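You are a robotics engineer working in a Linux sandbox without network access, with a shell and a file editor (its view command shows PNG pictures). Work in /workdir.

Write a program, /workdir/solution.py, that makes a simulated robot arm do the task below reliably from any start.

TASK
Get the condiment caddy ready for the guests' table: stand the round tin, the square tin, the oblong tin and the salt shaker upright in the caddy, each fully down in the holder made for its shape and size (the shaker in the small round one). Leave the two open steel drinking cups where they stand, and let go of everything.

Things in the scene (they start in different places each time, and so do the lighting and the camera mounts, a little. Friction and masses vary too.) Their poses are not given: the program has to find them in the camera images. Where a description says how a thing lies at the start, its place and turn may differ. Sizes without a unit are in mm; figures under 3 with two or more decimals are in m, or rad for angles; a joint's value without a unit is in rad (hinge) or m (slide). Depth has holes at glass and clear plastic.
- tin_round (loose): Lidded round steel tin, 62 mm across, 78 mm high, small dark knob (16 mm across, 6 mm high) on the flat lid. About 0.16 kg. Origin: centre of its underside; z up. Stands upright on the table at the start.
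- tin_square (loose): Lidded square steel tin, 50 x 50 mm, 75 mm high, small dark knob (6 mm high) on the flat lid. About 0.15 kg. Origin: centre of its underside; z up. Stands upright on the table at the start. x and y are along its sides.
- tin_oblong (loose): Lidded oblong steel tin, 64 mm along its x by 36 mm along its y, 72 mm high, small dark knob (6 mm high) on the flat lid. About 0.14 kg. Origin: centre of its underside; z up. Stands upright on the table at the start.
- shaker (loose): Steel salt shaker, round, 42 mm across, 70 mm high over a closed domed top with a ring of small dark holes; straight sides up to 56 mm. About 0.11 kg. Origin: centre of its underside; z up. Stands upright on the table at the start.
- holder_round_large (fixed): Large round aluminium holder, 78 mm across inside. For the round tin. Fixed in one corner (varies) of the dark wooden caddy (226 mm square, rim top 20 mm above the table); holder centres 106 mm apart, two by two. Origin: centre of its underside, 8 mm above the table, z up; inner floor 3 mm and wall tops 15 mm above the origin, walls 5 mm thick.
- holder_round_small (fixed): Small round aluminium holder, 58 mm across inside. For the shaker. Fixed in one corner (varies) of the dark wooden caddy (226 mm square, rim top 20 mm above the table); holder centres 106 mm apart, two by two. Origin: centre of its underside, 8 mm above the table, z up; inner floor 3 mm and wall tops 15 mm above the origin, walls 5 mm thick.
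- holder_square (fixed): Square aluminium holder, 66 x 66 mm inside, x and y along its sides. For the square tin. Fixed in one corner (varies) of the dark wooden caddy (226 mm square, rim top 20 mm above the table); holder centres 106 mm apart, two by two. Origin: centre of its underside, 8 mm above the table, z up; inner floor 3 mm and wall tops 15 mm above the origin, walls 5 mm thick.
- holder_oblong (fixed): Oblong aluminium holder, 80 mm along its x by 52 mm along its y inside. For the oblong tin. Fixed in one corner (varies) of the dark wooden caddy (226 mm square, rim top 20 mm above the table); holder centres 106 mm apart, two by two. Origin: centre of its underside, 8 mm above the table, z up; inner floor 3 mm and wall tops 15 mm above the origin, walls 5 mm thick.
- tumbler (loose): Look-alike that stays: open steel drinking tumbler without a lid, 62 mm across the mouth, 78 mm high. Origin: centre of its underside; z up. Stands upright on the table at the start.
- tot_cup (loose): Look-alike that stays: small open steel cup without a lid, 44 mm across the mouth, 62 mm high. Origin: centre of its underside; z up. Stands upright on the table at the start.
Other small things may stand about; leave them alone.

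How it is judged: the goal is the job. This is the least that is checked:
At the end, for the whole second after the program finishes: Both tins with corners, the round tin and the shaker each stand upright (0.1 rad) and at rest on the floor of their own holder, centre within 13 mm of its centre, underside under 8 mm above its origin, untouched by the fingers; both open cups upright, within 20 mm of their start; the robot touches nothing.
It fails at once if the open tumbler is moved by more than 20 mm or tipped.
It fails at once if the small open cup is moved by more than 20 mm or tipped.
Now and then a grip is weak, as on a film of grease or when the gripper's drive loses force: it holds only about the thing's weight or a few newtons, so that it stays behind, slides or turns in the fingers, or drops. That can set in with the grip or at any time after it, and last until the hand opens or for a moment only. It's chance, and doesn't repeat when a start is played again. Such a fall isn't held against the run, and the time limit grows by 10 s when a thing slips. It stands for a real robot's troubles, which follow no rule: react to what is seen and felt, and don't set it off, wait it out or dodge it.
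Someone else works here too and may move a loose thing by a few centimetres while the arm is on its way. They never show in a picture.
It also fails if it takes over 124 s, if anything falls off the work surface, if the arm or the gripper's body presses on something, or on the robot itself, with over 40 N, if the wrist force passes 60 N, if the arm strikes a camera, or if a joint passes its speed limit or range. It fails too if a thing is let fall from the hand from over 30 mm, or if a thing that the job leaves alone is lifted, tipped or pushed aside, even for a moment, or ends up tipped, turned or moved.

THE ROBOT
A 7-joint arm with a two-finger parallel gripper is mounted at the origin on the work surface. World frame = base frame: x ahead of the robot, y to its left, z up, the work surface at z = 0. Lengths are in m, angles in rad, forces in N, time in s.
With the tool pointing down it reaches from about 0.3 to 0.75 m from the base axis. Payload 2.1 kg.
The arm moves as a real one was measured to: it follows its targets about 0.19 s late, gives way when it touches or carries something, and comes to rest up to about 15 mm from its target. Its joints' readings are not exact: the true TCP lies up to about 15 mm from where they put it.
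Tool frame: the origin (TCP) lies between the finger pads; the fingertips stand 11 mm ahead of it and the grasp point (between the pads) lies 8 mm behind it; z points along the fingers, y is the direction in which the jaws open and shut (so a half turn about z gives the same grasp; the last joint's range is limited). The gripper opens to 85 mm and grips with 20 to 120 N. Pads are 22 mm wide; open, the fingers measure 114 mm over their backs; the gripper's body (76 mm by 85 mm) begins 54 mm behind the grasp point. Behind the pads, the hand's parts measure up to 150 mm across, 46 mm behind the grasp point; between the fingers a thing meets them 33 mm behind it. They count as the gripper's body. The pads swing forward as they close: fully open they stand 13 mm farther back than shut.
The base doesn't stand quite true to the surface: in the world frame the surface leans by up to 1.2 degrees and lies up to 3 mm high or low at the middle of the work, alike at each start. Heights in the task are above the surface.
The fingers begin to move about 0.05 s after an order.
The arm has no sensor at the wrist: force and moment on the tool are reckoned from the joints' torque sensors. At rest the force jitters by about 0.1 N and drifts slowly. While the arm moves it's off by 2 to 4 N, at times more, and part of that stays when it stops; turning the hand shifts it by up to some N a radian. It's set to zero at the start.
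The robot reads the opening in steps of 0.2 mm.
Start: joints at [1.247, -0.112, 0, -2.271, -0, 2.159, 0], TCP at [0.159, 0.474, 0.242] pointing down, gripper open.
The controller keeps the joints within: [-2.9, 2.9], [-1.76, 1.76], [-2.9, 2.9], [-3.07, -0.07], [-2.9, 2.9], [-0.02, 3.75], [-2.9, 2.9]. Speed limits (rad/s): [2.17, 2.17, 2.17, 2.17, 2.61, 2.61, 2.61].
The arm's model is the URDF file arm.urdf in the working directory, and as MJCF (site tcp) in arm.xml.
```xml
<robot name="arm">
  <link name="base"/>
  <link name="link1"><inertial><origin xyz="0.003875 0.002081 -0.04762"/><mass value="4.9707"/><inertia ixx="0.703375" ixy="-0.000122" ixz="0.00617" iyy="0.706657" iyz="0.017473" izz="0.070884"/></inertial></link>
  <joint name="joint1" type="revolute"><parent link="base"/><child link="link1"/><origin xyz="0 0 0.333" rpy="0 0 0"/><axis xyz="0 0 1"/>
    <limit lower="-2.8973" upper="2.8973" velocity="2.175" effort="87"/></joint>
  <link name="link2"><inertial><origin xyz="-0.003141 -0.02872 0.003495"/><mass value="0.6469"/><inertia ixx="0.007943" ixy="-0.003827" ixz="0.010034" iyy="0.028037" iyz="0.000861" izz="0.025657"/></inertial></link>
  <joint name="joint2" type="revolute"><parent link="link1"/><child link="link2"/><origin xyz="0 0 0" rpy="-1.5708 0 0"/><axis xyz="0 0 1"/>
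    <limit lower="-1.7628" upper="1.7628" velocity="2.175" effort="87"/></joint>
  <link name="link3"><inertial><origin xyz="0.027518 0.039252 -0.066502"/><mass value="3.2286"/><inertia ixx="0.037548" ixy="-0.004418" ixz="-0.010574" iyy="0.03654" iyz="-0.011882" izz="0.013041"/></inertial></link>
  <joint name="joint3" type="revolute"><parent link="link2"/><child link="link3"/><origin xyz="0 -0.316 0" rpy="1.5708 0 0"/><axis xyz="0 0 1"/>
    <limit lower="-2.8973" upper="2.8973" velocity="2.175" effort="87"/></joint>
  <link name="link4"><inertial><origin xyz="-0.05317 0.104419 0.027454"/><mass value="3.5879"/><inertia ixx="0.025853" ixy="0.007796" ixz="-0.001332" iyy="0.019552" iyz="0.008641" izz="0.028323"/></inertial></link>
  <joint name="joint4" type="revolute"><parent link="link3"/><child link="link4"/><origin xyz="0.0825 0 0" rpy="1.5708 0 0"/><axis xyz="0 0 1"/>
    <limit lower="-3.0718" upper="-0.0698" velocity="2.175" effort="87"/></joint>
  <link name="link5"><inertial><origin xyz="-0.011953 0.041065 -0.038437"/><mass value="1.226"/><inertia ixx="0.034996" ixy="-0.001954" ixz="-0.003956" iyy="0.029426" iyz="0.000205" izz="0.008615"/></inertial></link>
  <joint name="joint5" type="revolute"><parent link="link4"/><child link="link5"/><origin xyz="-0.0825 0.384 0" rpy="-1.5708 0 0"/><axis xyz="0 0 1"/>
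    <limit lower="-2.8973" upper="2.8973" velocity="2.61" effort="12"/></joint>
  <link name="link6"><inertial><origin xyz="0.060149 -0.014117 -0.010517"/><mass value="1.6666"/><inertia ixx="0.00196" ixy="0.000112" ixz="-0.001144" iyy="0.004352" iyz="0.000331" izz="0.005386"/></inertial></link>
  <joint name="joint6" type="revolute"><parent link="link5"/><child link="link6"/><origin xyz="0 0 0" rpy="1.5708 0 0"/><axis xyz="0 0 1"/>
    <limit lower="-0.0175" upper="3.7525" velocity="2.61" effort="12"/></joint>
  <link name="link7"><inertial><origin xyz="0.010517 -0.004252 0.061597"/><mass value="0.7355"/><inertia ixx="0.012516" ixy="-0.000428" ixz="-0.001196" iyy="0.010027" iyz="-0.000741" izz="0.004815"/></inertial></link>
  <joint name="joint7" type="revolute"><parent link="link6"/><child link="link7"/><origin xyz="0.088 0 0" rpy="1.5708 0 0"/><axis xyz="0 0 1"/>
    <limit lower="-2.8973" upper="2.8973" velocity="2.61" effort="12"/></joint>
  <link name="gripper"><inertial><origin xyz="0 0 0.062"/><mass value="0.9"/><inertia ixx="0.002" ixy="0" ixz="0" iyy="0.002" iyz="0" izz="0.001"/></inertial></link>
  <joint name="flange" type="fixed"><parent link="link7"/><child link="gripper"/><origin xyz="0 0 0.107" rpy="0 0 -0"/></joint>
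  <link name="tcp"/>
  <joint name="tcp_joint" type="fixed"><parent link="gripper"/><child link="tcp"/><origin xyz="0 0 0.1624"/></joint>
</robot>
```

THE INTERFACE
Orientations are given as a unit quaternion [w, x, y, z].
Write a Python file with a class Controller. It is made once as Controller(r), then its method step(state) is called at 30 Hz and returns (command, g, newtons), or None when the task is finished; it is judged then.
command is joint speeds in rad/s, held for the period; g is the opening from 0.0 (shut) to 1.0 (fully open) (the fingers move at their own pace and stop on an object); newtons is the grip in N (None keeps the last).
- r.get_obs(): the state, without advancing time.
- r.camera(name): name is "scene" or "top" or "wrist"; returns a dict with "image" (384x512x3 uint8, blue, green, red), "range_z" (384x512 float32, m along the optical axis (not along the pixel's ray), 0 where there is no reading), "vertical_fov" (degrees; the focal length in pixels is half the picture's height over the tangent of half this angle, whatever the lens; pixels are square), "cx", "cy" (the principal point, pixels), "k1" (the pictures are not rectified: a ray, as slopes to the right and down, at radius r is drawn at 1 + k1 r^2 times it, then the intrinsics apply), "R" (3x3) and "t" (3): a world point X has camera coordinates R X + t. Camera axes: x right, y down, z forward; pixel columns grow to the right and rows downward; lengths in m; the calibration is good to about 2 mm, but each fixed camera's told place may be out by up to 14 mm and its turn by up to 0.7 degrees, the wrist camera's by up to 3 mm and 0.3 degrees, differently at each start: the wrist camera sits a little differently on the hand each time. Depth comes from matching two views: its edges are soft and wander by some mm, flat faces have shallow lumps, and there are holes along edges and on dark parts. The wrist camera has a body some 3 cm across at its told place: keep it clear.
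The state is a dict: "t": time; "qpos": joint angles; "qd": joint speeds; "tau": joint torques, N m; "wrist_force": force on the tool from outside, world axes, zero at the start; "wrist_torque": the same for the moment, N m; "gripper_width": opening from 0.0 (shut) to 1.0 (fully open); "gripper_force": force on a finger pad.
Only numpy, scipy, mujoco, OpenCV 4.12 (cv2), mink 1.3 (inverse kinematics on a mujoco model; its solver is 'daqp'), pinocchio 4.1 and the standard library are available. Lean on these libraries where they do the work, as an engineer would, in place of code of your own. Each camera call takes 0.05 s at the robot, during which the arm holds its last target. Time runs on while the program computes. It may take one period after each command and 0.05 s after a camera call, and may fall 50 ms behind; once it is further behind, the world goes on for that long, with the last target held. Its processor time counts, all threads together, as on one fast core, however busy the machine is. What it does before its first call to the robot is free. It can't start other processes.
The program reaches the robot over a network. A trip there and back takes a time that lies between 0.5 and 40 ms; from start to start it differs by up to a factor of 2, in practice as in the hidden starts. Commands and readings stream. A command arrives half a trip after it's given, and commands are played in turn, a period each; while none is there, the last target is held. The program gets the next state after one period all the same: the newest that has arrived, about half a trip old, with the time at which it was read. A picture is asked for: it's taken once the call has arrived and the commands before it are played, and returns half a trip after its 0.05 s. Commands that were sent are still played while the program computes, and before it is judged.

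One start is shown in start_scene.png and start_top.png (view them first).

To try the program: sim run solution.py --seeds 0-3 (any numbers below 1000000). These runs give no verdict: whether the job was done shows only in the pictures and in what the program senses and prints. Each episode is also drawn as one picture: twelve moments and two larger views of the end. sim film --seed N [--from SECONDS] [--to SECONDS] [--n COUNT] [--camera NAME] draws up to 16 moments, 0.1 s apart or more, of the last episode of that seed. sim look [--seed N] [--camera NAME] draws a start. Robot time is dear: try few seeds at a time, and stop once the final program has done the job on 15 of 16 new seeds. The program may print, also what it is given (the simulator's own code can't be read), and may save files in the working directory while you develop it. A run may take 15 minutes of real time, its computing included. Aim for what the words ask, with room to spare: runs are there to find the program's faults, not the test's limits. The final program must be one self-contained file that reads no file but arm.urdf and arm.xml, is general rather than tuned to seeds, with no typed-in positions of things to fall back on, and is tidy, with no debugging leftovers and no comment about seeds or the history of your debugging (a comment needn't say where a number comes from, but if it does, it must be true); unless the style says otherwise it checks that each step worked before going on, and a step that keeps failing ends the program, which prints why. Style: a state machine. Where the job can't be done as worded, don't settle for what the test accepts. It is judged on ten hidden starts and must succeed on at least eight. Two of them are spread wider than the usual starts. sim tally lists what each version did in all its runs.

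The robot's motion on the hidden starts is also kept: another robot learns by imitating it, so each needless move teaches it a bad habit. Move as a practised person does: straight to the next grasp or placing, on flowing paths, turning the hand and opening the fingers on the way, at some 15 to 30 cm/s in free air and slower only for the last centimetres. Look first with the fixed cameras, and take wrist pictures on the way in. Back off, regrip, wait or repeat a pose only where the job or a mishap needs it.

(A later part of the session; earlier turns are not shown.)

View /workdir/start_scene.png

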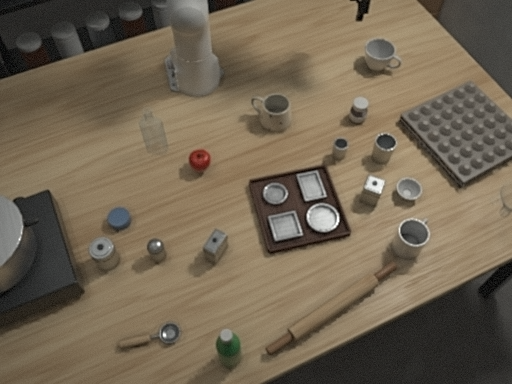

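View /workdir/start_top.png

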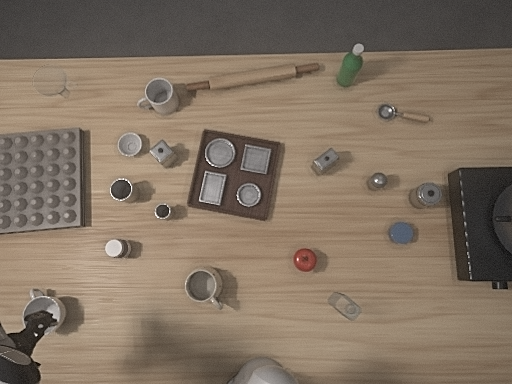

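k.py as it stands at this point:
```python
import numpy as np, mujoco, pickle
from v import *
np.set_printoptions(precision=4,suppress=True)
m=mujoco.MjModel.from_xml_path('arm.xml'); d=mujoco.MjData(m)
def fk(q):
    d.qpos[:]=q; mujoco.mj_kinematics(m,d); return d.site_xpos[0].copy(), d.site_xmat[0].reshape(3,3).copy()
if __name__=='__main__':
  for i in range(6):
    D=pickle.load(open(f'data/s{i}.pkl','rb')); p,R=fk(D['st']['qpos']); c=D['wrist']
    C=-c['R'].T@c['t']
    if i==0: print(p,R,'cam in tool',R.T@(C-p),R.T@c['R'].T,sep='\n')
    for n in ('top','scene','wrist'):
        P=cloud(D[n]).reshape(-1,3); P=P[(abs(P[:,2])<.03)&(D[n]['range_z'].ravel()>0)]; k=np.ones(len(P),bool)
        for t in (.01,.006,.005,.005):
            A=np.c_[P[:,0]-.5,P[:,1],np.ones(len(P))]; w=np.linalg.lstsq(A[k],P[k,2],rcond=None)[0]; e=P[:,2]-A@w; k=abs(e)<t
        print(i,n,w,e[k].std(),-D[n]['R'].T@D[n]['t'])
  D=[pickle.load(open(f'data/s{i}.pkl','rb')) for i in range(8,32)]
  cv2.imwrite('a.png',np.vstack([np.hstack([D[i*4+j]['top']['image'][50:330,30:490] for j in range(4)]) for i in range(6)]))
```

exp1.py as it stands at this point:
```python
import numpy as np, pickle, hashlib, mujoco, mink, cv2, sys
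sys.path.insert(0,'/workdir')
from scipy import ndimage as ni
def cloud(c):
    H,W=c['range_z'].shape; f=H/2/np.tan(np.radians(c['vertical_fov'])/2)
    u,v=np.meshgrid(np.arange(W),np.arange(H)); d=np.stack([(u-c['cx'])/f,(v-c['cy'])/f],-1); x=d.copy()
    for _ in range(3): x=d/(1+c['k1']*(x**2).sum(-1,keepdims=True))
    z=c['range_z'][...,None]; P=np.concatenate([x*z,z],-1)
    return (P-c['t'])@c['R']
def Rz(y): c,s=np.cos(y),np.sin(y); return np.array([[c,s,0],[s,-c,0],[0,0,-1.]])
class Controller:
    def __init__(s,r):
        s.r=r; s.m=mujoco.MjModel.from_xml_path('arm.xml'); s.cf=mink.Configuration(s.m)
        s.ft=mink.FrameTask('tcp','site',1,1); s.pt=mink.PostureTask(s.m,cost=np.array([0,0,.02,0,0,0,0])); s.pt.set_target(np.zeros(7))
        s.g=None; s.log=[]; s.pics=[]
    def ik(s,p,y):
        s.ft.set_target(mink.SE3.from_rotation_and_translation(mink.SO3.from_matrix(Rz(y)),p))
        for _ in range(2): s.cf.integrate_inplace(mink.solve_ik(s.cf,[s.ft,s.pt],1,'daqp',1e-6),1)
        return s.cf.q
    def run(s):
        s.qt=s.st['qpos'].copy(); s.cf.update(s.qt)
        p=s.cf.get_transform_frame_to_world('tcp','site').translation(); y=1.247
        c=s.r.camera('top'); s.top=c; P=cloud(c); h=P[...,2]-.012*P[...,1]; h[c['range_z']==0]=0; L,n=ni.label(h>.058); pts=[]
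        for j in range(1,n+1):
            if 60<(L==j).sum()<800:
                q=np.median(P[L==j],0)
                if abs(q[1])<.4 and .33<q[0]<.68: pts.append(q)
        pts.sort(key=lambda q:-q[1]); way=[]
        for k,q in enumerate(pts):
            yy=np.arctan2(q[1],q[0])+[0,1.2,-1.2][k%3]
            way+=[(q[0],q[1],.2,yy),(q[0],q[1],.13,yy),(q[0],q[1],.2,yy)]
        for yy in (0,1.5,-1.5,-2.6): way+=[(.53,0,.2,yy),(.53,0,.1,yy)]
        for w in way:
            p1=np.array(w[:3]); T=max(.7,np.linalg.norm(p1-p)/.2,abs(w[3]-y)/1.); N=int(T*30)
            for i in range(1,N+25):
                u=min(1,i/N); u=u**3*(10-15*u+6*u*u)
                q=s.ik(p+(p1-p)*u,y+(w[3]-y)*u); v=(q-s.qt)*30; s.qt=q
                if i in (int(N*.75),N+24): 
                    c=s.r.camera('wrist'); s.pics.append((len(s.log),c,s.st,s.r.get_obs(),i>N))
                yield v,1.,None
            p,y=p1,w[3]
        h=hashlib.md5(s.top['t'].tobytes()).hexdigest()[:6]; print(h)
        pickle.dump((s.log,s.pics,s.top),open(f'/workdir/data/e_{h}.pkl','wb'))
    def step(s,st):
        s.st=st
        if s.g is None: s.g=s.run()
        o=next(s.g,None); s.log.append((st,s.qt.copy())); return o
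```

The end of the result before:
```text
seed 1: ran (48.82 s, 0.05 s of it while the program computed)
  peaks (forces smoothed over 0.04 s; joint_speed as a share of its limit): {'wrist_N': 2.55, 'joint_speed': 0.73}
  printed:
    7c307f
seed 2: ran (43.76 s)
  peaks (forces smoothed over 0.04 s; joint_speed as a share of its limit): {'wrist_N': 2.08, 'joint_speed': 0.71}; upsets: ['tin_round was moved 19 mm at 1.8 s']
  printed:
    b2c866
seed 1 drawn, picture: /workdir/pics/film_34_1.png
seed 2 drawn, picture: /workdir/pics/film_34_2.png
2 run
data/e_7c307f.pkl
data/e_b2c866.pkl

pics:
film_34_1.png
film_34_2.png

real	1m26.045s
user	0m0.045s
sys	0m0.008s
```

```bash
cd /workdir; cat > an.py <<'E'
from k import *
def plot(series,W=1800,H=200):
    out=[]
    for name,x,Y in series:
        im=np.full((H,W,3),255,'u1'); Y=np.array(Y).reshape(len(x),-1); lo,hi=Y.min(),Y.max()+1e-9; x=np.array(x)
        X=(x-x[0])/(x[-1]-x[0])*(W-1)
        for t in range(int(x[0])+1,int(x[-1])+1):
            xx=int((t-x[0])/(x[-1]-x[0])*(W-1)); cv2.line(im,(xx,0),(xx,H),(225,225,225)); cv2.putText(im,str(t),(xx,H-3),0,.35,(0,0,0))
        z=int((hi)/(hi-lo)*(H-1)); cv2.line(im,(0,z),(W,z),(160,160,160))
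        for j,c in zip(range(Y.shape[1]),[(0,0,255),(0,160,0),(255,0,0),(0,0,0),(200,0,200),(200,200,0),(0,160,255)]):
            cv2.polylines(im,[np.c_[X,(hi-Y[:,j])/(hi-lo)*(H-1)].astype('i4')],False,c)
        cv2.putText(im,f'{name} [{lo:.4f},{hi:.4f}]',(3,14),0,.5,(0,0,0)); im[-1]=0; out.append(im)
    return np.vstack(out)
if __name__=='__main__':
  for h in ('b2c866','7c307f'):
    log,pics,top=pickle.load(open(f'data/e_{h}.pkl','rb'))
    t=np.array([l[0]['t'] for l in log]); q=np.array([l[0]['qpos'] for l in log]); qt=np.array([l[1] for l in log]); F=np.array([l[0]['wrist_force'] for l in log])
    p=np.array([fk(a)[0] for a in q]); pt=np.array([fk(a)[0] for a in qt])
    for lag in (.15,.19,.22,.25,.28):
        qd=np.array([np.interp(t-lag,t,qt[:,j]) for j in range(7)]).T; print(lag,(q-qd).std(0))
    qd=np.array([np.interp(t-.22,t,qt[:,j]) for j in range(7)]).T; pd=np.array([fk(a)[0] for a in qd])
    for i,c,s0,s1,rest in pics:
        P=cloud(c).reshape(-1,3); P=P[(abs(P[:,2])<.03)&(c['range_z'].ravel()>0)][::7]; k=np.ones(len(P),bool); pp,R=fk(s1['qpos'])
        for th in (.01,.005,.003,.002,.002):
            A=np.c_[P[:,0]-pp[0],P[:,1]-pp[1],np.ones(len(P))]; w=np.linalg.lstsq(A[k],P[k,2],rcond=None)[0]; e=P[:,2]-A@w; k=abs(e)<th
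        C=-c['R'].T@c['t']
        if h=='7c307f' or rest: print(rest,'%.3f %.3f'%(s0['t'],s1['t']),pp,'%.2f'%np.arctan2(R[1,0],R[0,0]),w,R.T@(C-pp), (pp-pt[i])*1e3)
  cv2.imwrite('a.png',plot([('p',t,p),('qerr',t,q-qd),('perr',t,p-pd),('F',t,F),('qd',t,[l[0]['qd'] for l in log]),('dt',t,np.gradient(t))]))
  S=[c['image'] for i,c,s0,s1,rest in pics]
  idx=[1,2,3,7,8,9,13,14,15,19,20,21,-16,-15,-13,-9]
  cv2.imwrite('b.png',np.vstack([np.hstack([S[idx[i*4+j]] for j in range(4)]) for i in range(4)]))
  S=[hm(c) for i,c,s0,s1,rest in pics]
  cv2.imwrite('c.png',np.vstack([np.hstack([S[idx[i*4+j]] for j in range(4)]) for i in range(4)]))
E
python an.py
```

View /workdir/a.png

View /workdir/b.png

View /workdir/c.png

```text
0.15 [0.0158 0.033  0.0075 0.0385 0.     0.0289 0.0576]
0.19 [0.0103 0.0264 0.0075 0.0312 0.     0.0248 0.0375]
0.22 [0.0073 0.0216 0.0075 0.026  0.     0.022  0.0242]
0.25 [0.007  0.0171 0.0075 0.0211 0.     0.0197 0.0173]
0.28 [0.0096 0.0131 0.0075 0.017  0.     0.018  0.023 ]
True 2.992 3.050 [0.5607 0.3356 0.1977] 0.56 [0.0221 0.0027 0.0095] [-0.0795 -0.0024 -0.1313] [-0.7475 -4.1898 -2.3428]
True 4.617 4.683 [0.5615 0.3359 0.1274] 0.56 [0.0213 0.0043 0.0095] [-0.0795 -0.0024 -0.1313] [ 0.0447 -3.8414 -2.6084]
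True 6.250 6.317 [0.5647 0.3379 0.196 ] 0.56 [0.0221 0.0025 0.0096] [-0.0795 -0.0024 -0.1313] [ 3.173  -1.8193 -4.0426]
True 8.450 8.517 [0.4119 0.2963 0.1967] 1.81 [0.0194 0.0038 0.0082] [-0.0795 -0.0024 -0.1313] [ 2.8129 -0.6249 -3.3422]
True 10.075 10.142 [0.4085 0.2939 0.1283] 1.81 [0.0176 0.0062 0.0081] [-0.0795 -0.0024 -0.1313] [-0.6238 -3.0088 -1.6711]
True 11.700 11.767 [0.4119 0.2962 0.1959] 1.81 [0.0195 0.0037 0.0083] [-0.0795 -0.0024 -0.1313] [ 2.7338 -0.6952 -4.0886]
True 16.200 16.267 [ 0.4272 -0.2607  0.1971] -1.73 [ 0.0039 -0.0167  0.0026] [-0.0795 -0.0024 -0.1313] [-3.2132  1.2079 -2.8726]
True 17.833 17.892 [ 0.428  -0.2615  0.1279] -1.73 [ 0.0057 -0.0141  0.0025] [-0.0795 -0.0024 -0.1313] [-2.3894  0.4678 -2.0789]
True 19.458 19.517 [ 0.4315 -0.2634  0.1952] -1.73 [ 0.0041 -0.0167  0.0026] [-0.0795 -0.0024 -0.1313] [ 1.0469 -1.4189 -4.7612]
True 21.650 21.717 [ 0.6159 -0.3077  0.1977] -0.48 [ 0.0033 -0.0175  0.0033] [-0.0795 -0.0024 -0.1313] [-2.8162  0.2783 -2.2522]
True 23.283 23.350 [ 0.6168 -0.3081  0.1272] -0.48 [ 0.0042 -0.0162  0.0033] [-0.0795 -0.0024 -0.1313] [-1.9383 -0.0944 -2.8096]
True 24.917 24.983 [ 0.62   -0.3098  0.1959] -0.48 [ 0.0033 -0.0176  0.0033] [-0.0795 -0.0024 -0.1313] [ 1.3518 -1.8154 -4.0533]
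True 27.442 27.508 [ 0.5326 -0.0007  0.196 ] 0.01 [ 0.0013 -0.0283  0.0085] [-0.0795 -0.0024 -0.1313] [ 2.5864 -0.6626 -3.9766]
True 29.067 29.133 [ 0.5272 -0.0004  0.0965] 0.01 [ 0.0209 -0.0522  0.0124] [-0.0795 -0.0024 -0.1313] [-2.7651 -0.4415 -3.5087]
True 31.500 31.567 [ 0.5319 -0.0008  0.193 ] 1.48 [ 0.0099 -0.0141  0.0056] [-0.0795 -0.0024 -0.1313] [ 1.895  -0.8021 -7.0418]
True 33.133 33.192 [ 0.5273 -0.0004  0.0966] 1.48 [ 0.0014 -0.062   0.0109] [-0.0795 -0.0024 -0.1313] [-2.6727 -0.442  -3.3576]
True 37.058 37.117 [ 0.5315 -0.0011  0.1919] -1.49 [ 0.0169 -0.0101  0.005 ] [-0.0795 -0.0024 -0.1313] [ 1.5091 -1.1359 -8.059 ]
True 38.683 38.750 [ 0.5268 -0.0008  0.0964] -1.49 [ 0.0121 -0.0607  0.0103] [-0.0795 -0.0024 -0.1313] [-3.2215 -0.8033 -3.637 ]
True 40.717 40.783 [ 0.5311 -0.0013  0.1935] -2.59 [ 0.0153 -0.0127  0.0051] [-0.0795 -0.0024 -0.1313] [ 1.0577 -1.2997 -6.5302]
True 42.350 42.417 [ 0.5267 -0.001   0.0963] -2.59 [-0.0127 -0.0548  0.0106] [-0.0795 -0.0024 -0.1313] [-3.3265 -0.9606 -3.6763]
0.15 [0.0178 0.0321 0.0085 0.0365 0.     0.0299 0.0644]
0.19 [0.0126 0.0261 0.0085 0.0301 0.     0.0259 0.0426]
0.22 [0.0098 0.0217 0.0085 0.0255 0.     0.0232 0.0277]
0.25 [0.0088 0.0175 0.0085 0.0212 0.     0.0209 0.0177]
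0.28 [0.0103 0.0138 0.0085 0.0175 0.     0.0191 0.0211]
False 0.792 0.867 [0.2848 0.4175 0.2162] 0.97 [0.0241 0.015  0.0124] [-0.0818 -0.0182 -0.1357] [-45.9789  11.6902  11.5335]
True 1.933 2.000 [0.3496 0.3902 0.1986] 0.85 [0.0244 0.0107 0.0116] [-0.0795 -0.0024 -0.1313] [-2.8329 -6.9739 -1.4218]
False 2.500 2.575 [0.3524 0.3932 0.1728] 0.85 [0.0238 0.0109 0.0115] [-0.0798 -0.0024 -0.1396] [-0.0518 -3.947  32.6842]
True 3.575 3.642 [0.353  0.3937 0.1284] 0.85 [0.0222 0.0126 0.0113] [-0.0795 -0.0024 -0.1313] [ 0.5614 -3.4328 -1.5553]
False 4.142 4.217 [0.3559 0.3971 0.1504] 0.85 [0.0228 0.0122 0.0116] [-0.0802 -0.0024 -0.1225] [  3.4826  -0.0221 -39.4424]
True 5.217 5.283 [0.3553 0.3966 0.1956] 0.85 [0.0244 0.0108 0.0117] [-0.0795 -0.0024 -0.1313] [ 2.8378 -0.5224 -4.4413]
False 6.117 6.183 [0.4882 0.3373 0.2042] 1.37 [0.0246 0.0047 0.0117] [-0.0754 -0.0258 -0.1315] [-56.8067   9.9036   4.2127]
True 7.283 7.358 [0.5695 0.3155 0.1977] 1.69 [0.0241 0.0006 0.0113] [-0.0795 -0.0024 -0.1313] [-1.6452 -2.4649 -2.3306]
False 7.858 7.925 [0.5688 0.315  0.1732] 1.69 [0.0235 0.0008 0.0111] [-0.0797 -0.003  -0.139 ] [-2.3881 -2.9107 33.0783]
True 8.925 9.000 [0.5703 0.3158 0.1275] 1.69 [0.023  0.0023 0.011 ] [-0.0795 -0.0024 -0.1313] [-0.889  -2.1477 -2.5427]
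False 9.500 9.567 [0.5745 0.3182 0.1494] 1.69 [0.0236 0.0022 0.0113] [-0.0797 -0.0029 -0.1236] [  3.2801   0.2045 -40.4464]
True 10.567 10.642 [0.5735 0.3177 0.196 ] 1.69 [0.024  0.0003 0.0113] [-0.0795 -0.0024 -0.1313] [ 2.3023 -0.2733 -3.991 ]
False 12.475 12.542 [0.5415 0.2638 0.1951] -0.23 [ 0.0231 -0.0022  0.0104] [-0.0785  0.001  -0.1313] [ 9.6694  7.3    -4.9255]
True 13.975 14.042 [0.5296 0.2491 0.1954] -0.75 [ 0.0219 -0.0026  0.0101] [-0.0795 -0.0024 -0.1313] [ 2.7157  0.2249 -4.594 ]
False 14.542 14.617 [0.5261 0.2474 0.1709] -0.75 [ 0.0213 -0.0022  0.0099] [-0.0792 -0.0031 -0.1389] [-0.7638 -1.4447 30.7663]
True 15.617 15.683 [0.5253 0.2469 0.128 ] -0.75 [ 0.021  -0.0005  0.0099] [-0.0795 -0.0024 -0.1313] [-1.6359 -1.9273 -2.0306]
False 16.183 16.258 [0.5295 0.249  0.1502] -0.75 [ 0.0214 -0.0008  0.0101] [-0.0797 -0.0019 -0.1235] [  2.5938   0.1002 -39.6233]
True 17.258 17.325 [0.5286 0.2486 0.1953] -0.75 [ 0.0218 -0.0026  0.0102] [-0.0795 -0.0024 -0.1313] [ 1.6765 -0.2604 -4.6834]
False 19.292 19.367 [ 0.406  -0.1693  0.1977] -0.65 [0.0154 0.0021 0.0073] [-0.0843 -0.019  -0.1312] [12.2236 34.8353 -2.3184]
True 20.833 20.900 [ 0.3727 -0.254   0.1984] -0.62 [ 0.0005 -0.0174  0.0045] [-0.0795 -0.0024 -0.1313] [-5.0927  4.4316 -1.5704]
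False 21.400 21.467 [ 0.3765 -0.2566  0.1744] -0.62 [ 0.0006 -0.0166  0.0044] [-0.0797 -0.0024 -0.1393] [-1.3867  1.8289 34.2543]
True 22.467 22.542 [ 0.3765 -0.2568  0.1285] -0.62 [ 0.0023 -0.0146  0.0042] [-0.0795 -0.0024 -0.1313] [-1.3359  1.6027 -1.4531]
False 23.042 23.108 [ 0.38   -0.2591  0.1488] -0.62 [ 0.0022 -0.0152  0.0043] [-0.0802 -0.0024 -0.1239] [  2.1543  -0.6735 -41.0456]
True 24.108 24.183 [ 0.3799 -0.2589  0.1954] -0.62 [ 0.0004 -0.0173  0.0045] [-0.0795 -0.0024 -0.1313] [ 2.1034 -0.4582 -4.5772]
False 25.017 25.083 [ 0.4702 -0.3398  0.2104] 0.12 [-0.0003 -0.0189  0.0048] [-0.0898 -0.0219 -0.1319] [-48.3403  42.7353  10.3807]
True 26.183 26.258 [ 0.536  -0.3976  0.1976] 0.54 [-0.0014 -0.0203  0.0046] [-0.0795 -0.0024 -0.1313] [-1.6503  1.7859 -2.3944]
False 26.758 26.825 [ 0.5352 -0.3971  0.173 ] 0.54 [-0.0012 -0.0196  0.0043] [-0.0797 -0.003  -0.1391] [-2.4033  2.2892 32.8511]
True 27.825 27.900 [ 0.5365 -0.3982  0.1273] 0.54 [-0.0003 -0.0188  0.0043] [-0.0795 -0.0024 -0.1313] [-1.0919  1.2021 -2.704 ]
False 28.400 28.467 [ 0.5404 -0.401   0.1494] 0.54 [-0.0002 -0.0193  0.0045] [-0.0797 -0.0029 -0.1236] [  2.7987  -1.609  -40.4571]
True 29.467 29.533 [ 0.5396 -0.4002  0.1959] 0.54 [-0.0013 -0.0202  0.0046] [-0.0795 -0.0024 -0.1313] [ 1.9633 -0.8718 -4.0566]
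False 31.000 31.075 [ 0.5412 -0.0818  0.1959] 0.15 [ 0.0078 -0.0062  0.0072] [-0.0805  0.0154 -0.1313] [ 10.3825 -38.6115  -4.1475]
True 32.375 32.442 [ 0.5327 -0.0012  0.1959] 0.01 [ 0.0151 -0.011   0.0071] [-0.0795 -0.0024 -0.1313] [ 2.7131 -1.165  -4.1362]
False 32.942 33.017 [ 0.529  -0.0011  0.1593] 0.01 [ 0.0147 -0.0104  0.0069] [-0.0785 -0.0024 -0.1443] [-1.0481 -1.0805 44.8701]
True 34.017 34.083 [ 0.5275 -0.0009  0.097 ] 0.01 [ 0.0361 -0.0491  0.0145] [-0.0795 -0.0024 -0.1313] [-2.5477 -0.8554 -2.9799]
False 35.183 35.258 [ 0.5338 -0.0009  0.165 ] 1.04 [ 0.0154 -0.0109  0.0073] [-0.0788 -0.0099 -0.1242] [  3.7737  -0.9303 -22.8192]
True 36.458 36.525 [ 0.5319 -0.001   0.1929] 1.48 [ 0.0151 -0.0095  0.0072] [-0.0795 -0.0024 -0.1313] [ 1.9094 -0.9985 -7.0667]
False 37.025 37.092 [ 0.5286 -0.0009  0.1624] 1.48 [ 0.0147 -0.0091  0.0069] [-0.0794 -0.002  -0.1422] [-1.4116 -0.9166 47.9225]
True 38.092 38.167 [ 0.5273 -0.0006  0.0966] 1.48 [0.0667 0.0073 0.0154] [-0.0795 -0.0024 -0.1313] [-2.674  -0.6449 -3.3574]
False 40.400 40.467 [ 0.5322 -0.0011  0.1743] -0.92 [ 0.0142 -0.0108  0.0071] [-0.0794  0.0032 -0.1289] [  2.1866  -1.101  -14.7861]
True 42.033 42.108 [ 0.5315 -0.0011  0.1919] -1.49 [ 0.0135 -0.0111  0.0071] [-0.0795 -0.0024 -0.1313] [ 1.5101 -1.145  -8.0581]
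False 42.608 42.675 [ 0.5282 -0.0011  0.1621] -1.49 [ 0.013  -0.0104  0.0069] [-0.0794 -0.0028 -0.1421] [-1.8427 -1.0654 47.6506]
True 43.675 43.750 [ 0.5268 -0.0008  0.0964] -1.49 [ 0.0043 -0.0086  0.0151] [-0.0795 -0.0024 -0.1313] [-3.221  -0.8135 -3.637 ]
False 44.550 44.617 [ 0.534  -0.0012  0.1531] -2.17 [-0.0146 -0.0111  0.0114] [-0.0793  0.0044 -0.1221] [  3.9756  -1.2074 -34.0157]
True 45.717 45.783 [ 0.5311 -0.0013  0.1935] -2.59 [ 0.0128 -0.0099  0.0072] [-0.0795 -0.0024 -0.1313] [ 1.0602 -1.3168 -6.5285]
False 46.283 46.358 [ 0.5278 -0.0012  0.16  ] -2.59 [ 0.0128 -0.0087  0.007 ] [-0.0798 -0.0026 -0.1427] [-2.2417 -1.2281 45.5285]
True 47.358 47.425 [ 0.5268 -0.001   0.0966] -2.59 [ 0.0068 -0.0061  0.015 ] [-0.0795 -0.0024 -0.1313] [-3.2067 -0.9784 -3.4027]
```

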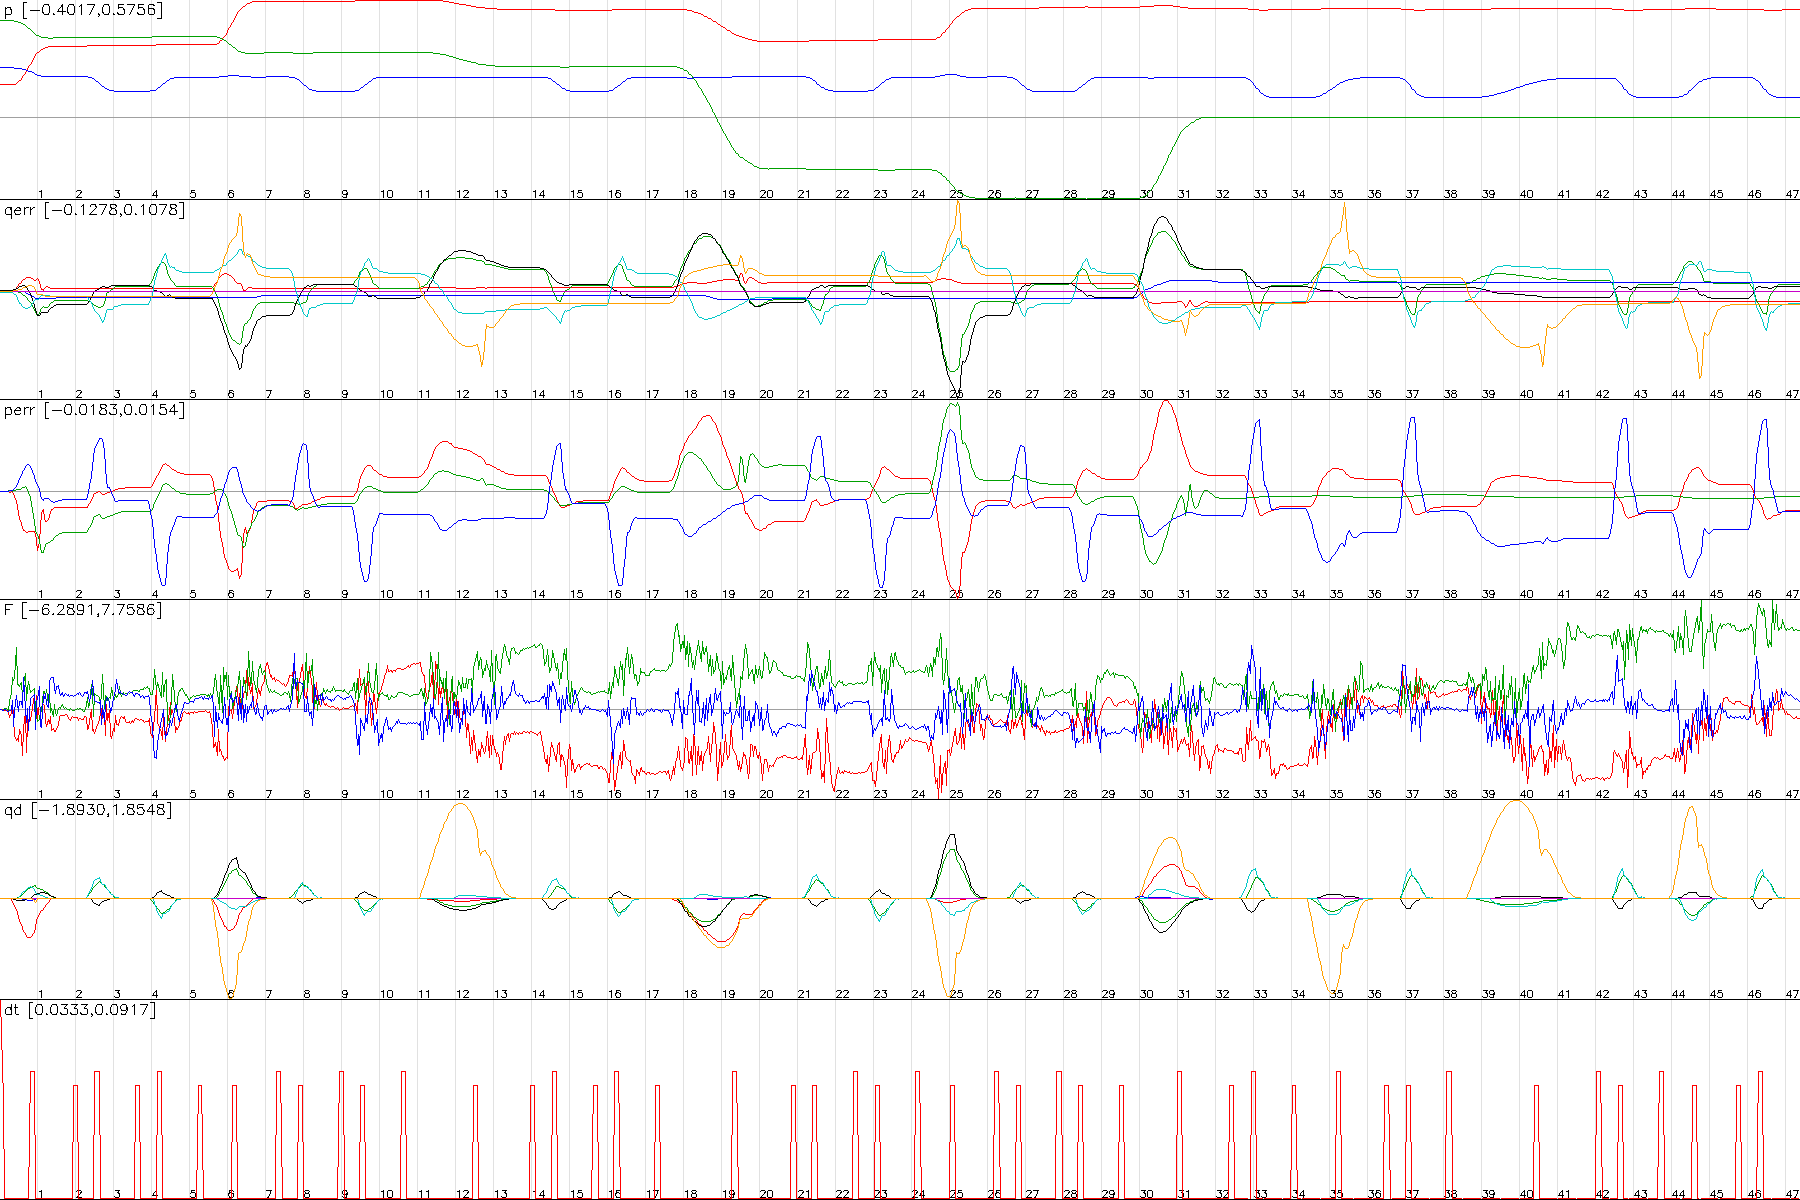

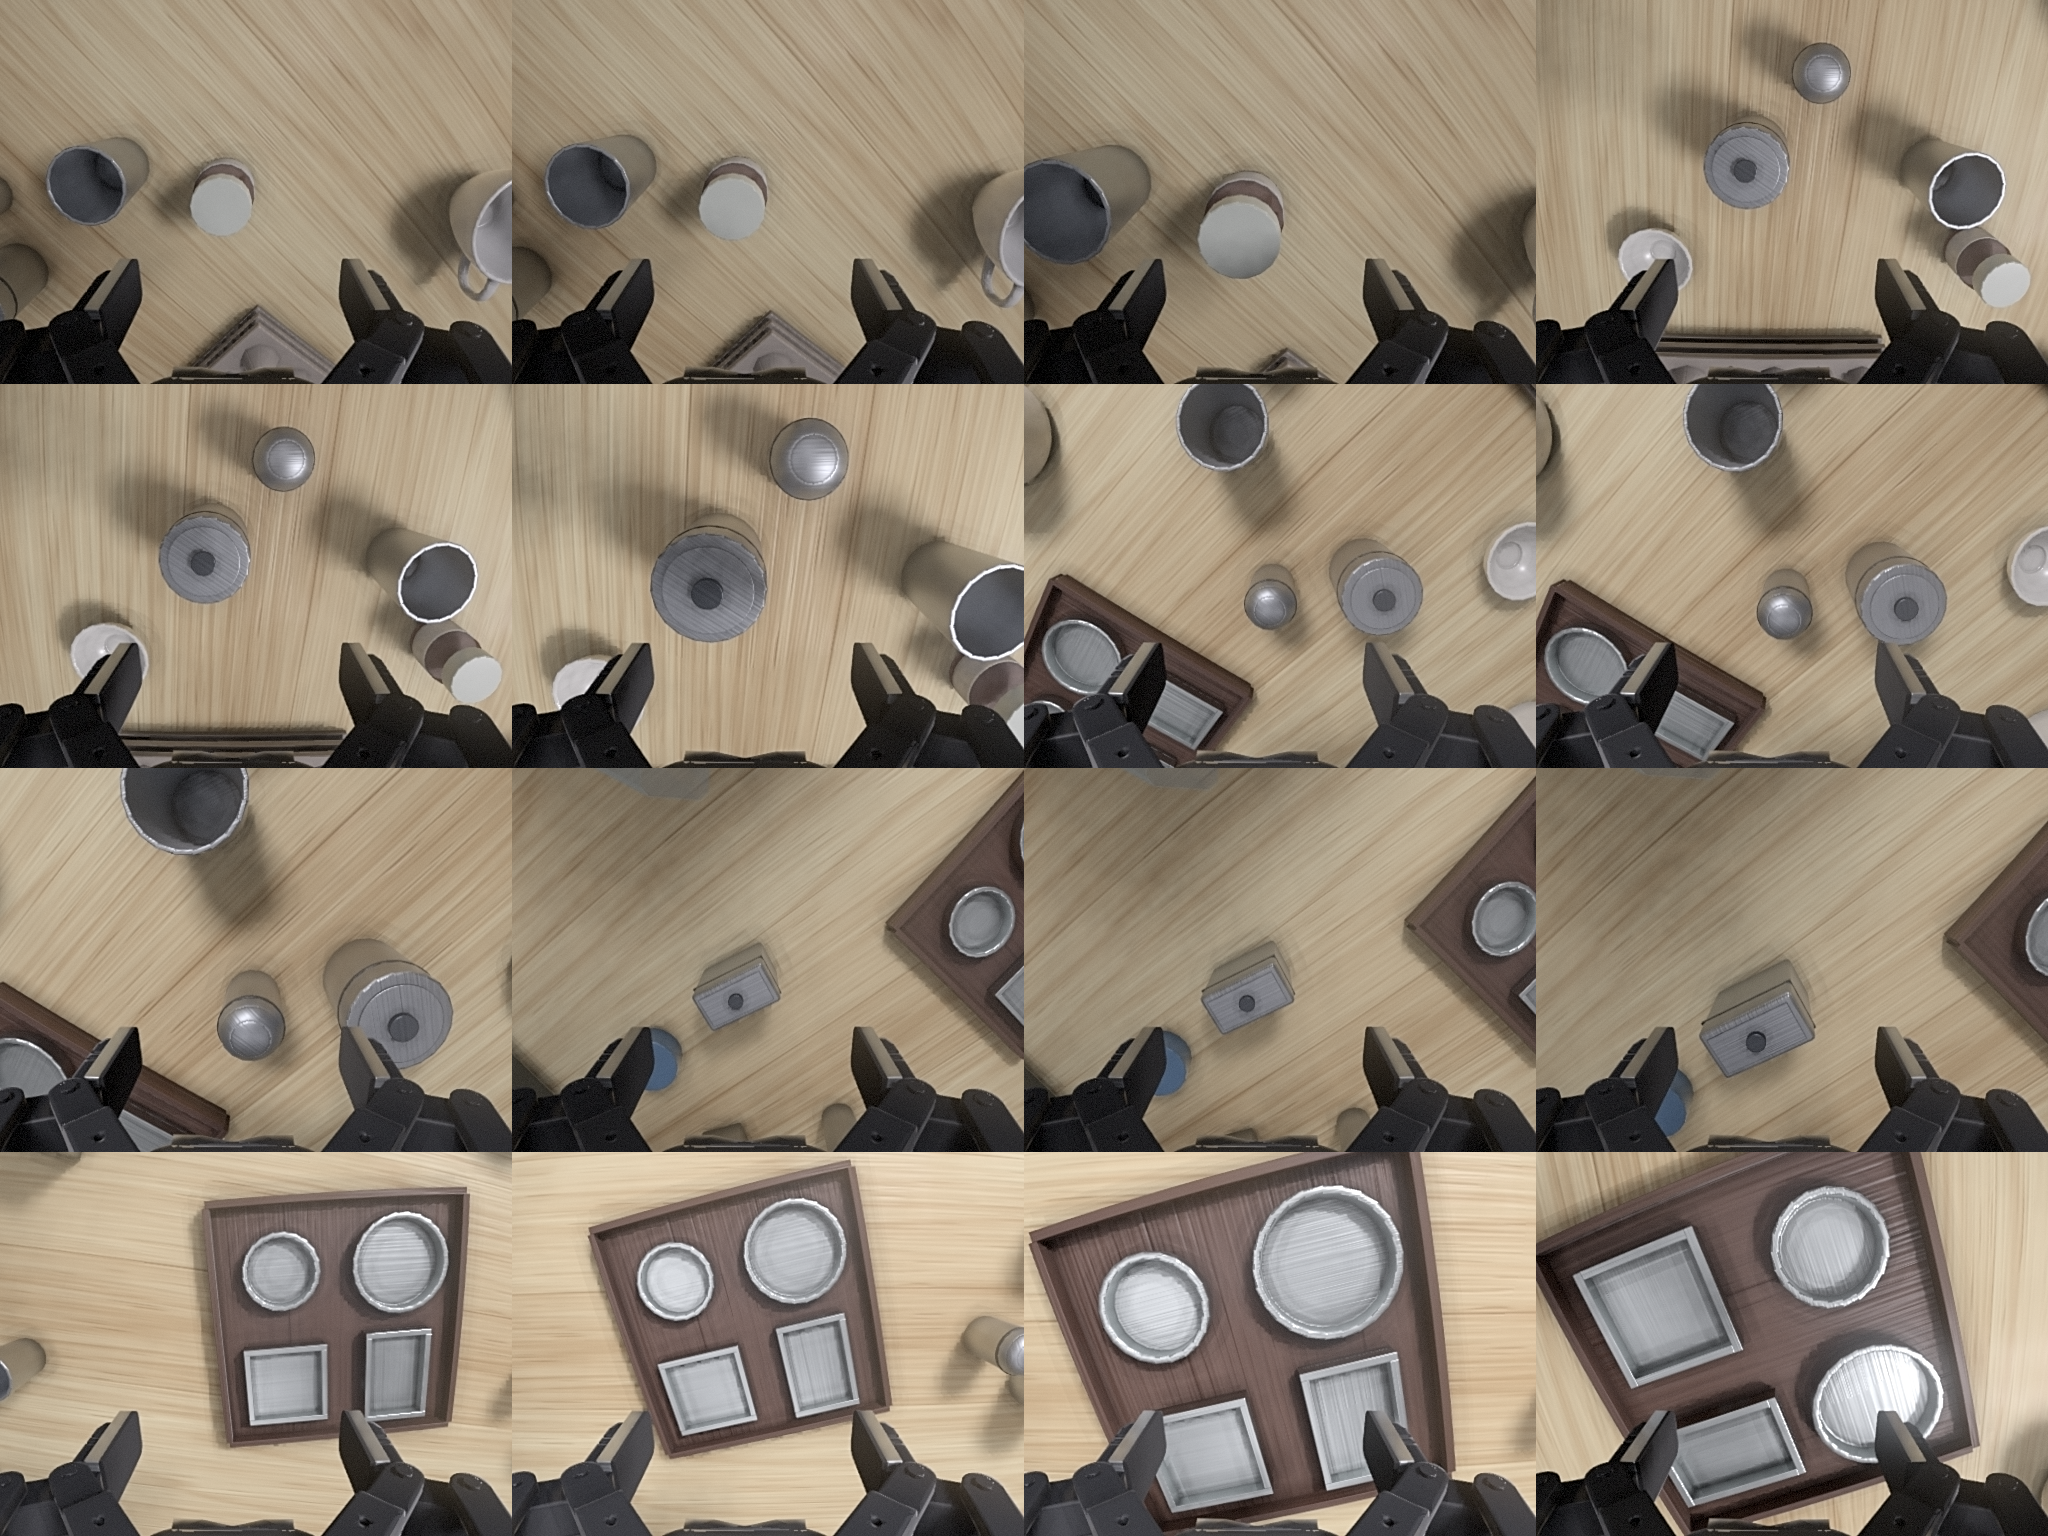

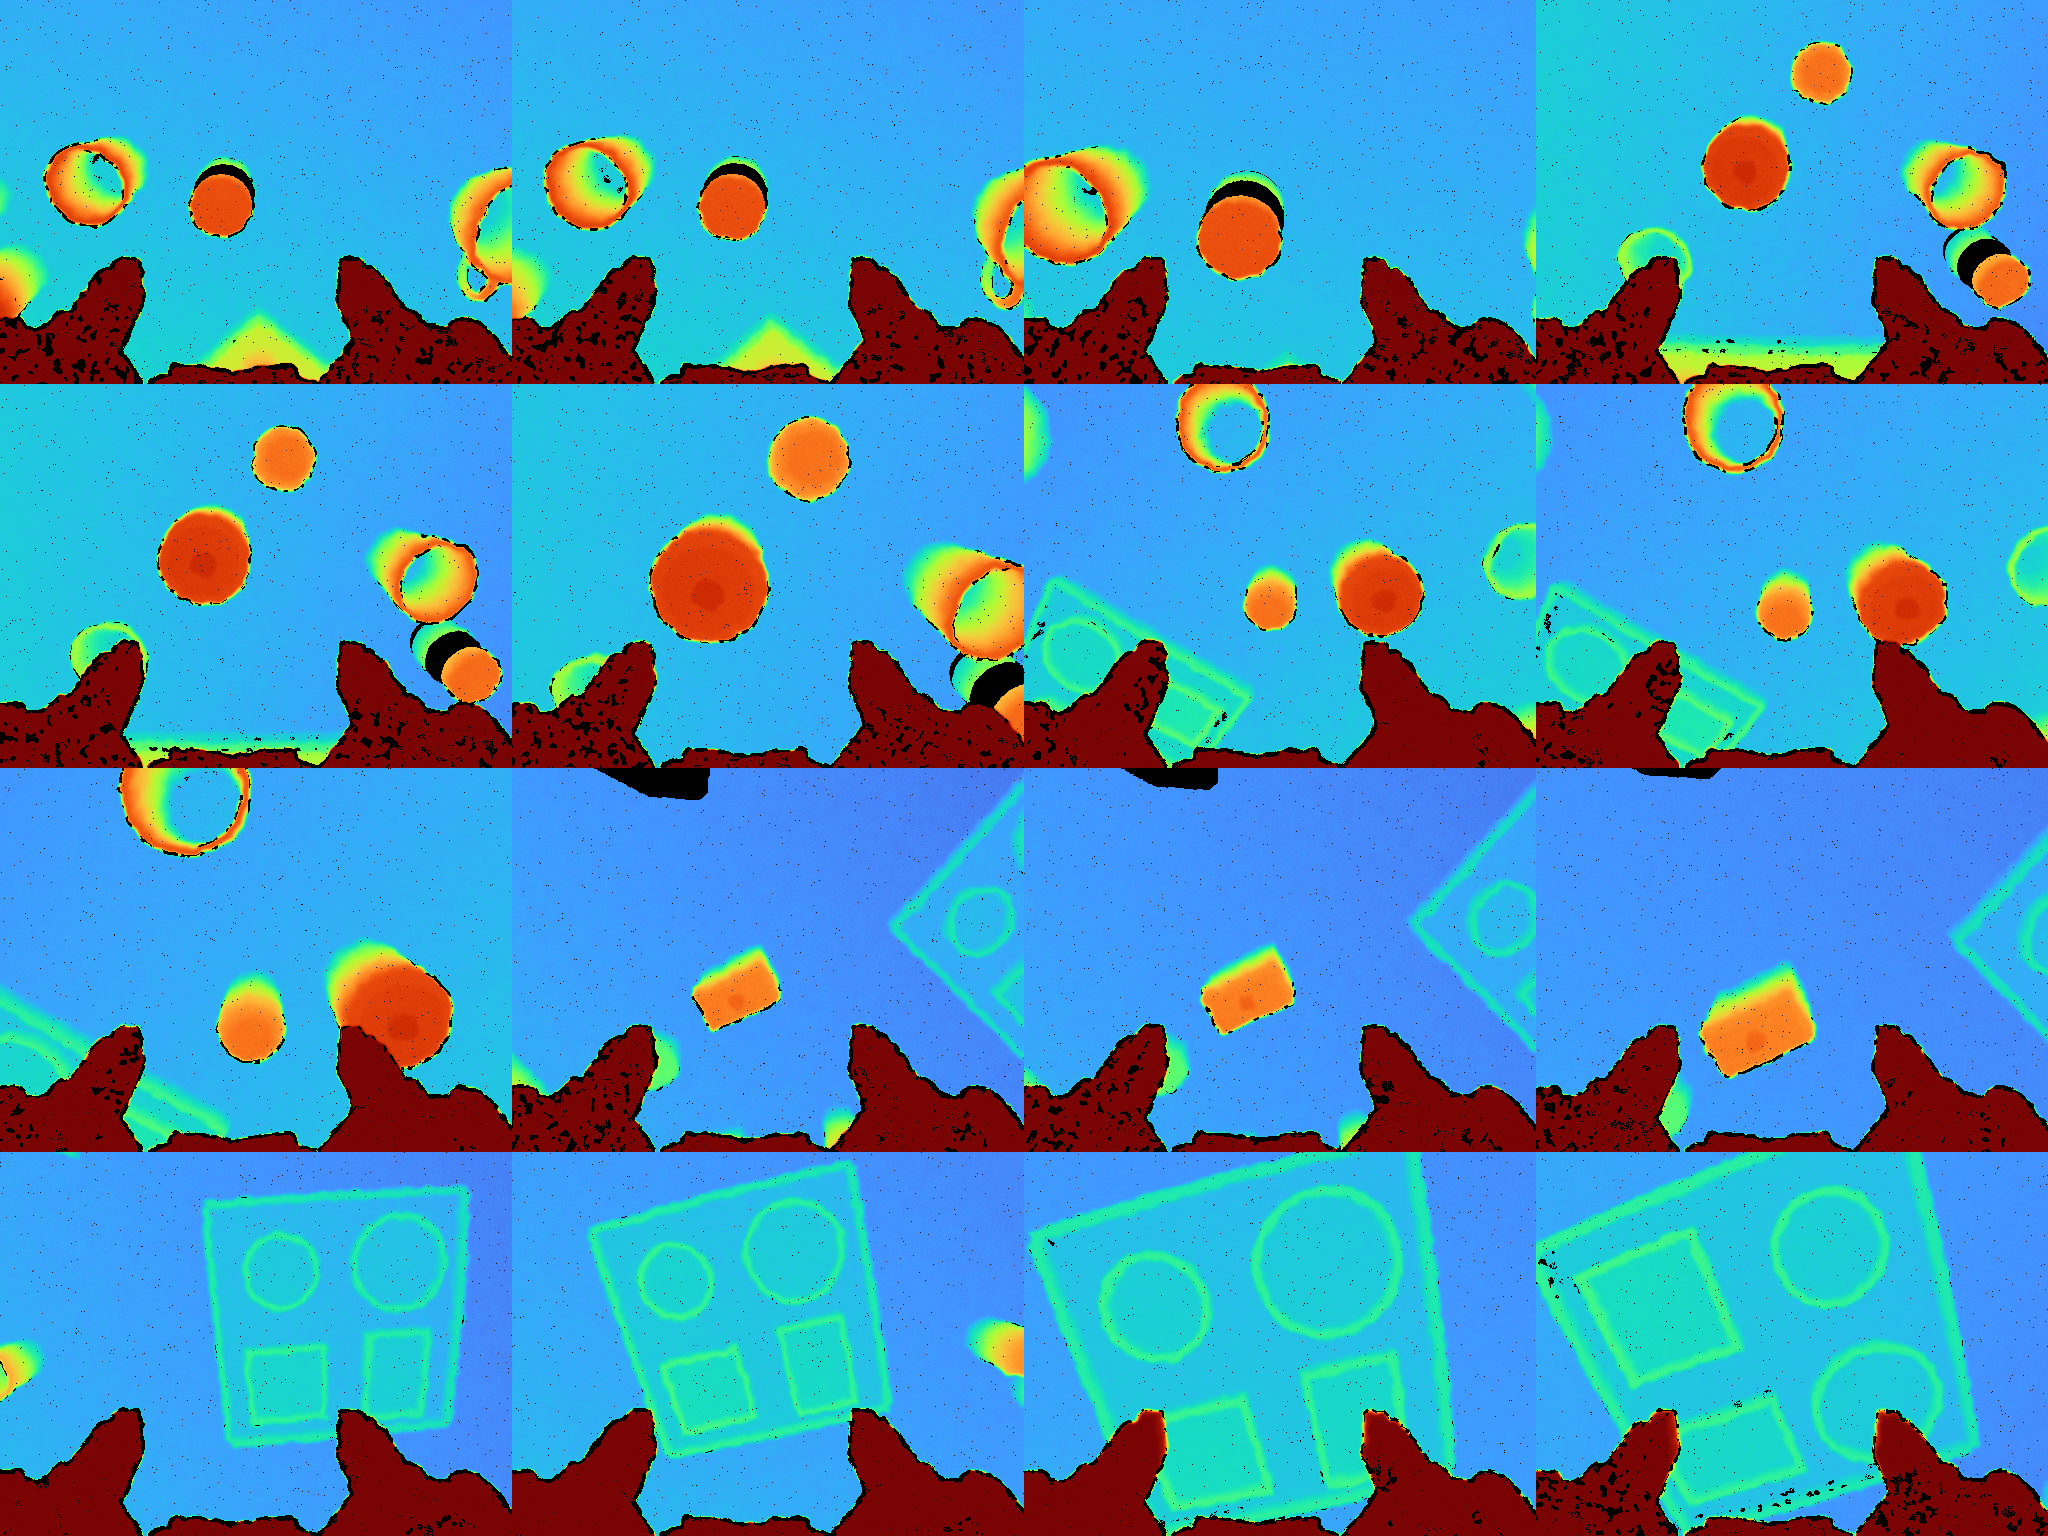

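```bash
cd /workdir; cat > fit.py <<'E'
from k import *
for h in ('b2c866','7c307f'):
    log,pics,top=pickle.load(open(f'data/e_{h}.pkl','rb')); log=log[1:]
    t=np.array([l[0]['t'] for l in log]); q=np.array([l[0]['qpos'] for l in log]); qt=np.array([l[1] for l in log]); qd=np.array([l[0]['qd'] for l in log])
    qdd=np.gradient(qd,t,axis=0)
    ok=np.ones(len(t),bool)
    for i in np.nonzero(np.diff(t)>.04)[0]: ok[max(0,i-2):i+6]=False
    for dl in (.03,.06,.09,.12):
        e=np.array([np.interp(t-dl,t,qt[:,j]) for j in range(7)]).T-q
        print('delay',dl)
        for j in (0,1,3,5,6):
            mv=ok&(abs(qd[:,j])>.02)
            A=np.c_[qd[:,j],qdd[:,j],np.sign(qd[:,j]),np.ones(len(t))][mv]; w=np.linalg.lstsq(A,e[mv,j],rcond=None)[0]; print(j,w,(e[mv,j]-A@w).std().round(4))
    print('j3',q[:,2].std(),qt[:,2].std(),q[:,4].std(),qt[:,4].std())
E
python fit.py
```

```text
delay 0.03
0 [0.1866 0.0167 0.0066 0.0016] 0.0028
1 [ 0.2572  0.0334  0.0124 -0.0054] 0.0099
3 [ 0.2839  0.0232  0.0109 -0.0022] 0.0126
5 [ 0.2004  0.0194  0.024  -0.0031] 0.0075
6 [0.2058 0.0145 0.0176 0.0016] 0.0045
delay 0.06
0 [0.159  0.0115 0.0063 0.0019] 0.0024
1 [ 0.2383  0.0271  0.0102 -0.0059] 0.0093
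3 [ 0.2602  0.0165  0.01   -0.0022] 0.0112
5 [ 0.1799  0.0146  0.0228 -0.0034] 0.0069
6 [0.1781 0.0089 0.0165 0.0012] 0.0032
delay 0.09
0 [0.1307 0.0071 0.006  0.0021] 0.0022
1 [ 0.2174  0.0212  0.0083 -0.0064] 0.0089
3 [ 0.2351  0.0104  0.0092 -0.0022] 0.0102
5 [ 0.1569  0.01    0.0219 -0.0036] 0.0067
6 [0.1494 0.004  0.0159 0.001 ] 0.0028
delay 0.12
0 [0.102  0.0036 0.0057 0.0023] 0.0021
1 [ 0.1943  0.0158  0.0067 -0.0068] 0.0088
3 [ 0.2084  0.0049  0.0086 -0.0022] 0.0095
5 [ 0.131   0.0059  0.0212 -0.0037] 0.0066
6 [0.1198 0.     0.0158 0.0009] 0.0026
j3 0.0074666220511539734 1.3361312568200507e-07 1.3066878992997723e-06 1.403700253419555e-06
delay 0.03
0 [0.1878 0.0201 0.0109 0.0021] 0.0045
1 [ 0.267   0.0349  0.0121 -0.0058] 0.0106
3 [ 0.2885  0.0249  0.0122 -0.0038] 0.0131
5 [ 0.1889  0.0207  0.0268 -0.0028] 0.0061
6 [0.2093 0.0171 0.0196 0.0005] 0.0062
delay 0.06
0 [0.1617 0.0151 0.0101 0.0021] 0.0036
1 [ 0.2477  0.0285  0.01   -0.0064] 0.0098
3 [ 0.2642  0.0181  0.0115 -0.0041] 0.0116
5 [ 0.1697  0.0157  0.0255 -0.003 ] 0.0057
6 [0.1828 0.0113 0.0175 0.0002] 0.0044
delay 0.09
0 [0.1347 0.0106 0.0095 0.0021] 0.0034
1 [ 0.2264  0.0226  0.0082 -0.0069] 0.0094
3 [ 0.2387  0.0119  0.0109 -0.0042] 0.0105
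5 [ 0.1479  0.011   0.0245 -0.0031] 0.0056
6 [ 0.155   0.0062  0.0162 -0.0001] 0.0035
delay 0.12
0 [0.1069 0.0069 0.0089 0.0021] 0.0034
1 [ 0.2029  0.0171  0.0067 -0.0074] 0.0092
3 [ 0.212   0.0064  0.0104 -0.0043] 0.0098
5 [ 0.123   0.0068  0.0238 -0.0032] 0.0058
6 [ 0.1261  0.002   0.0155 -0.0002] 0.0033
j3 0.008481121537666945 2.2172299780854782e-07 1.3530922081501282e-06 1.2828466952363225e-06
```

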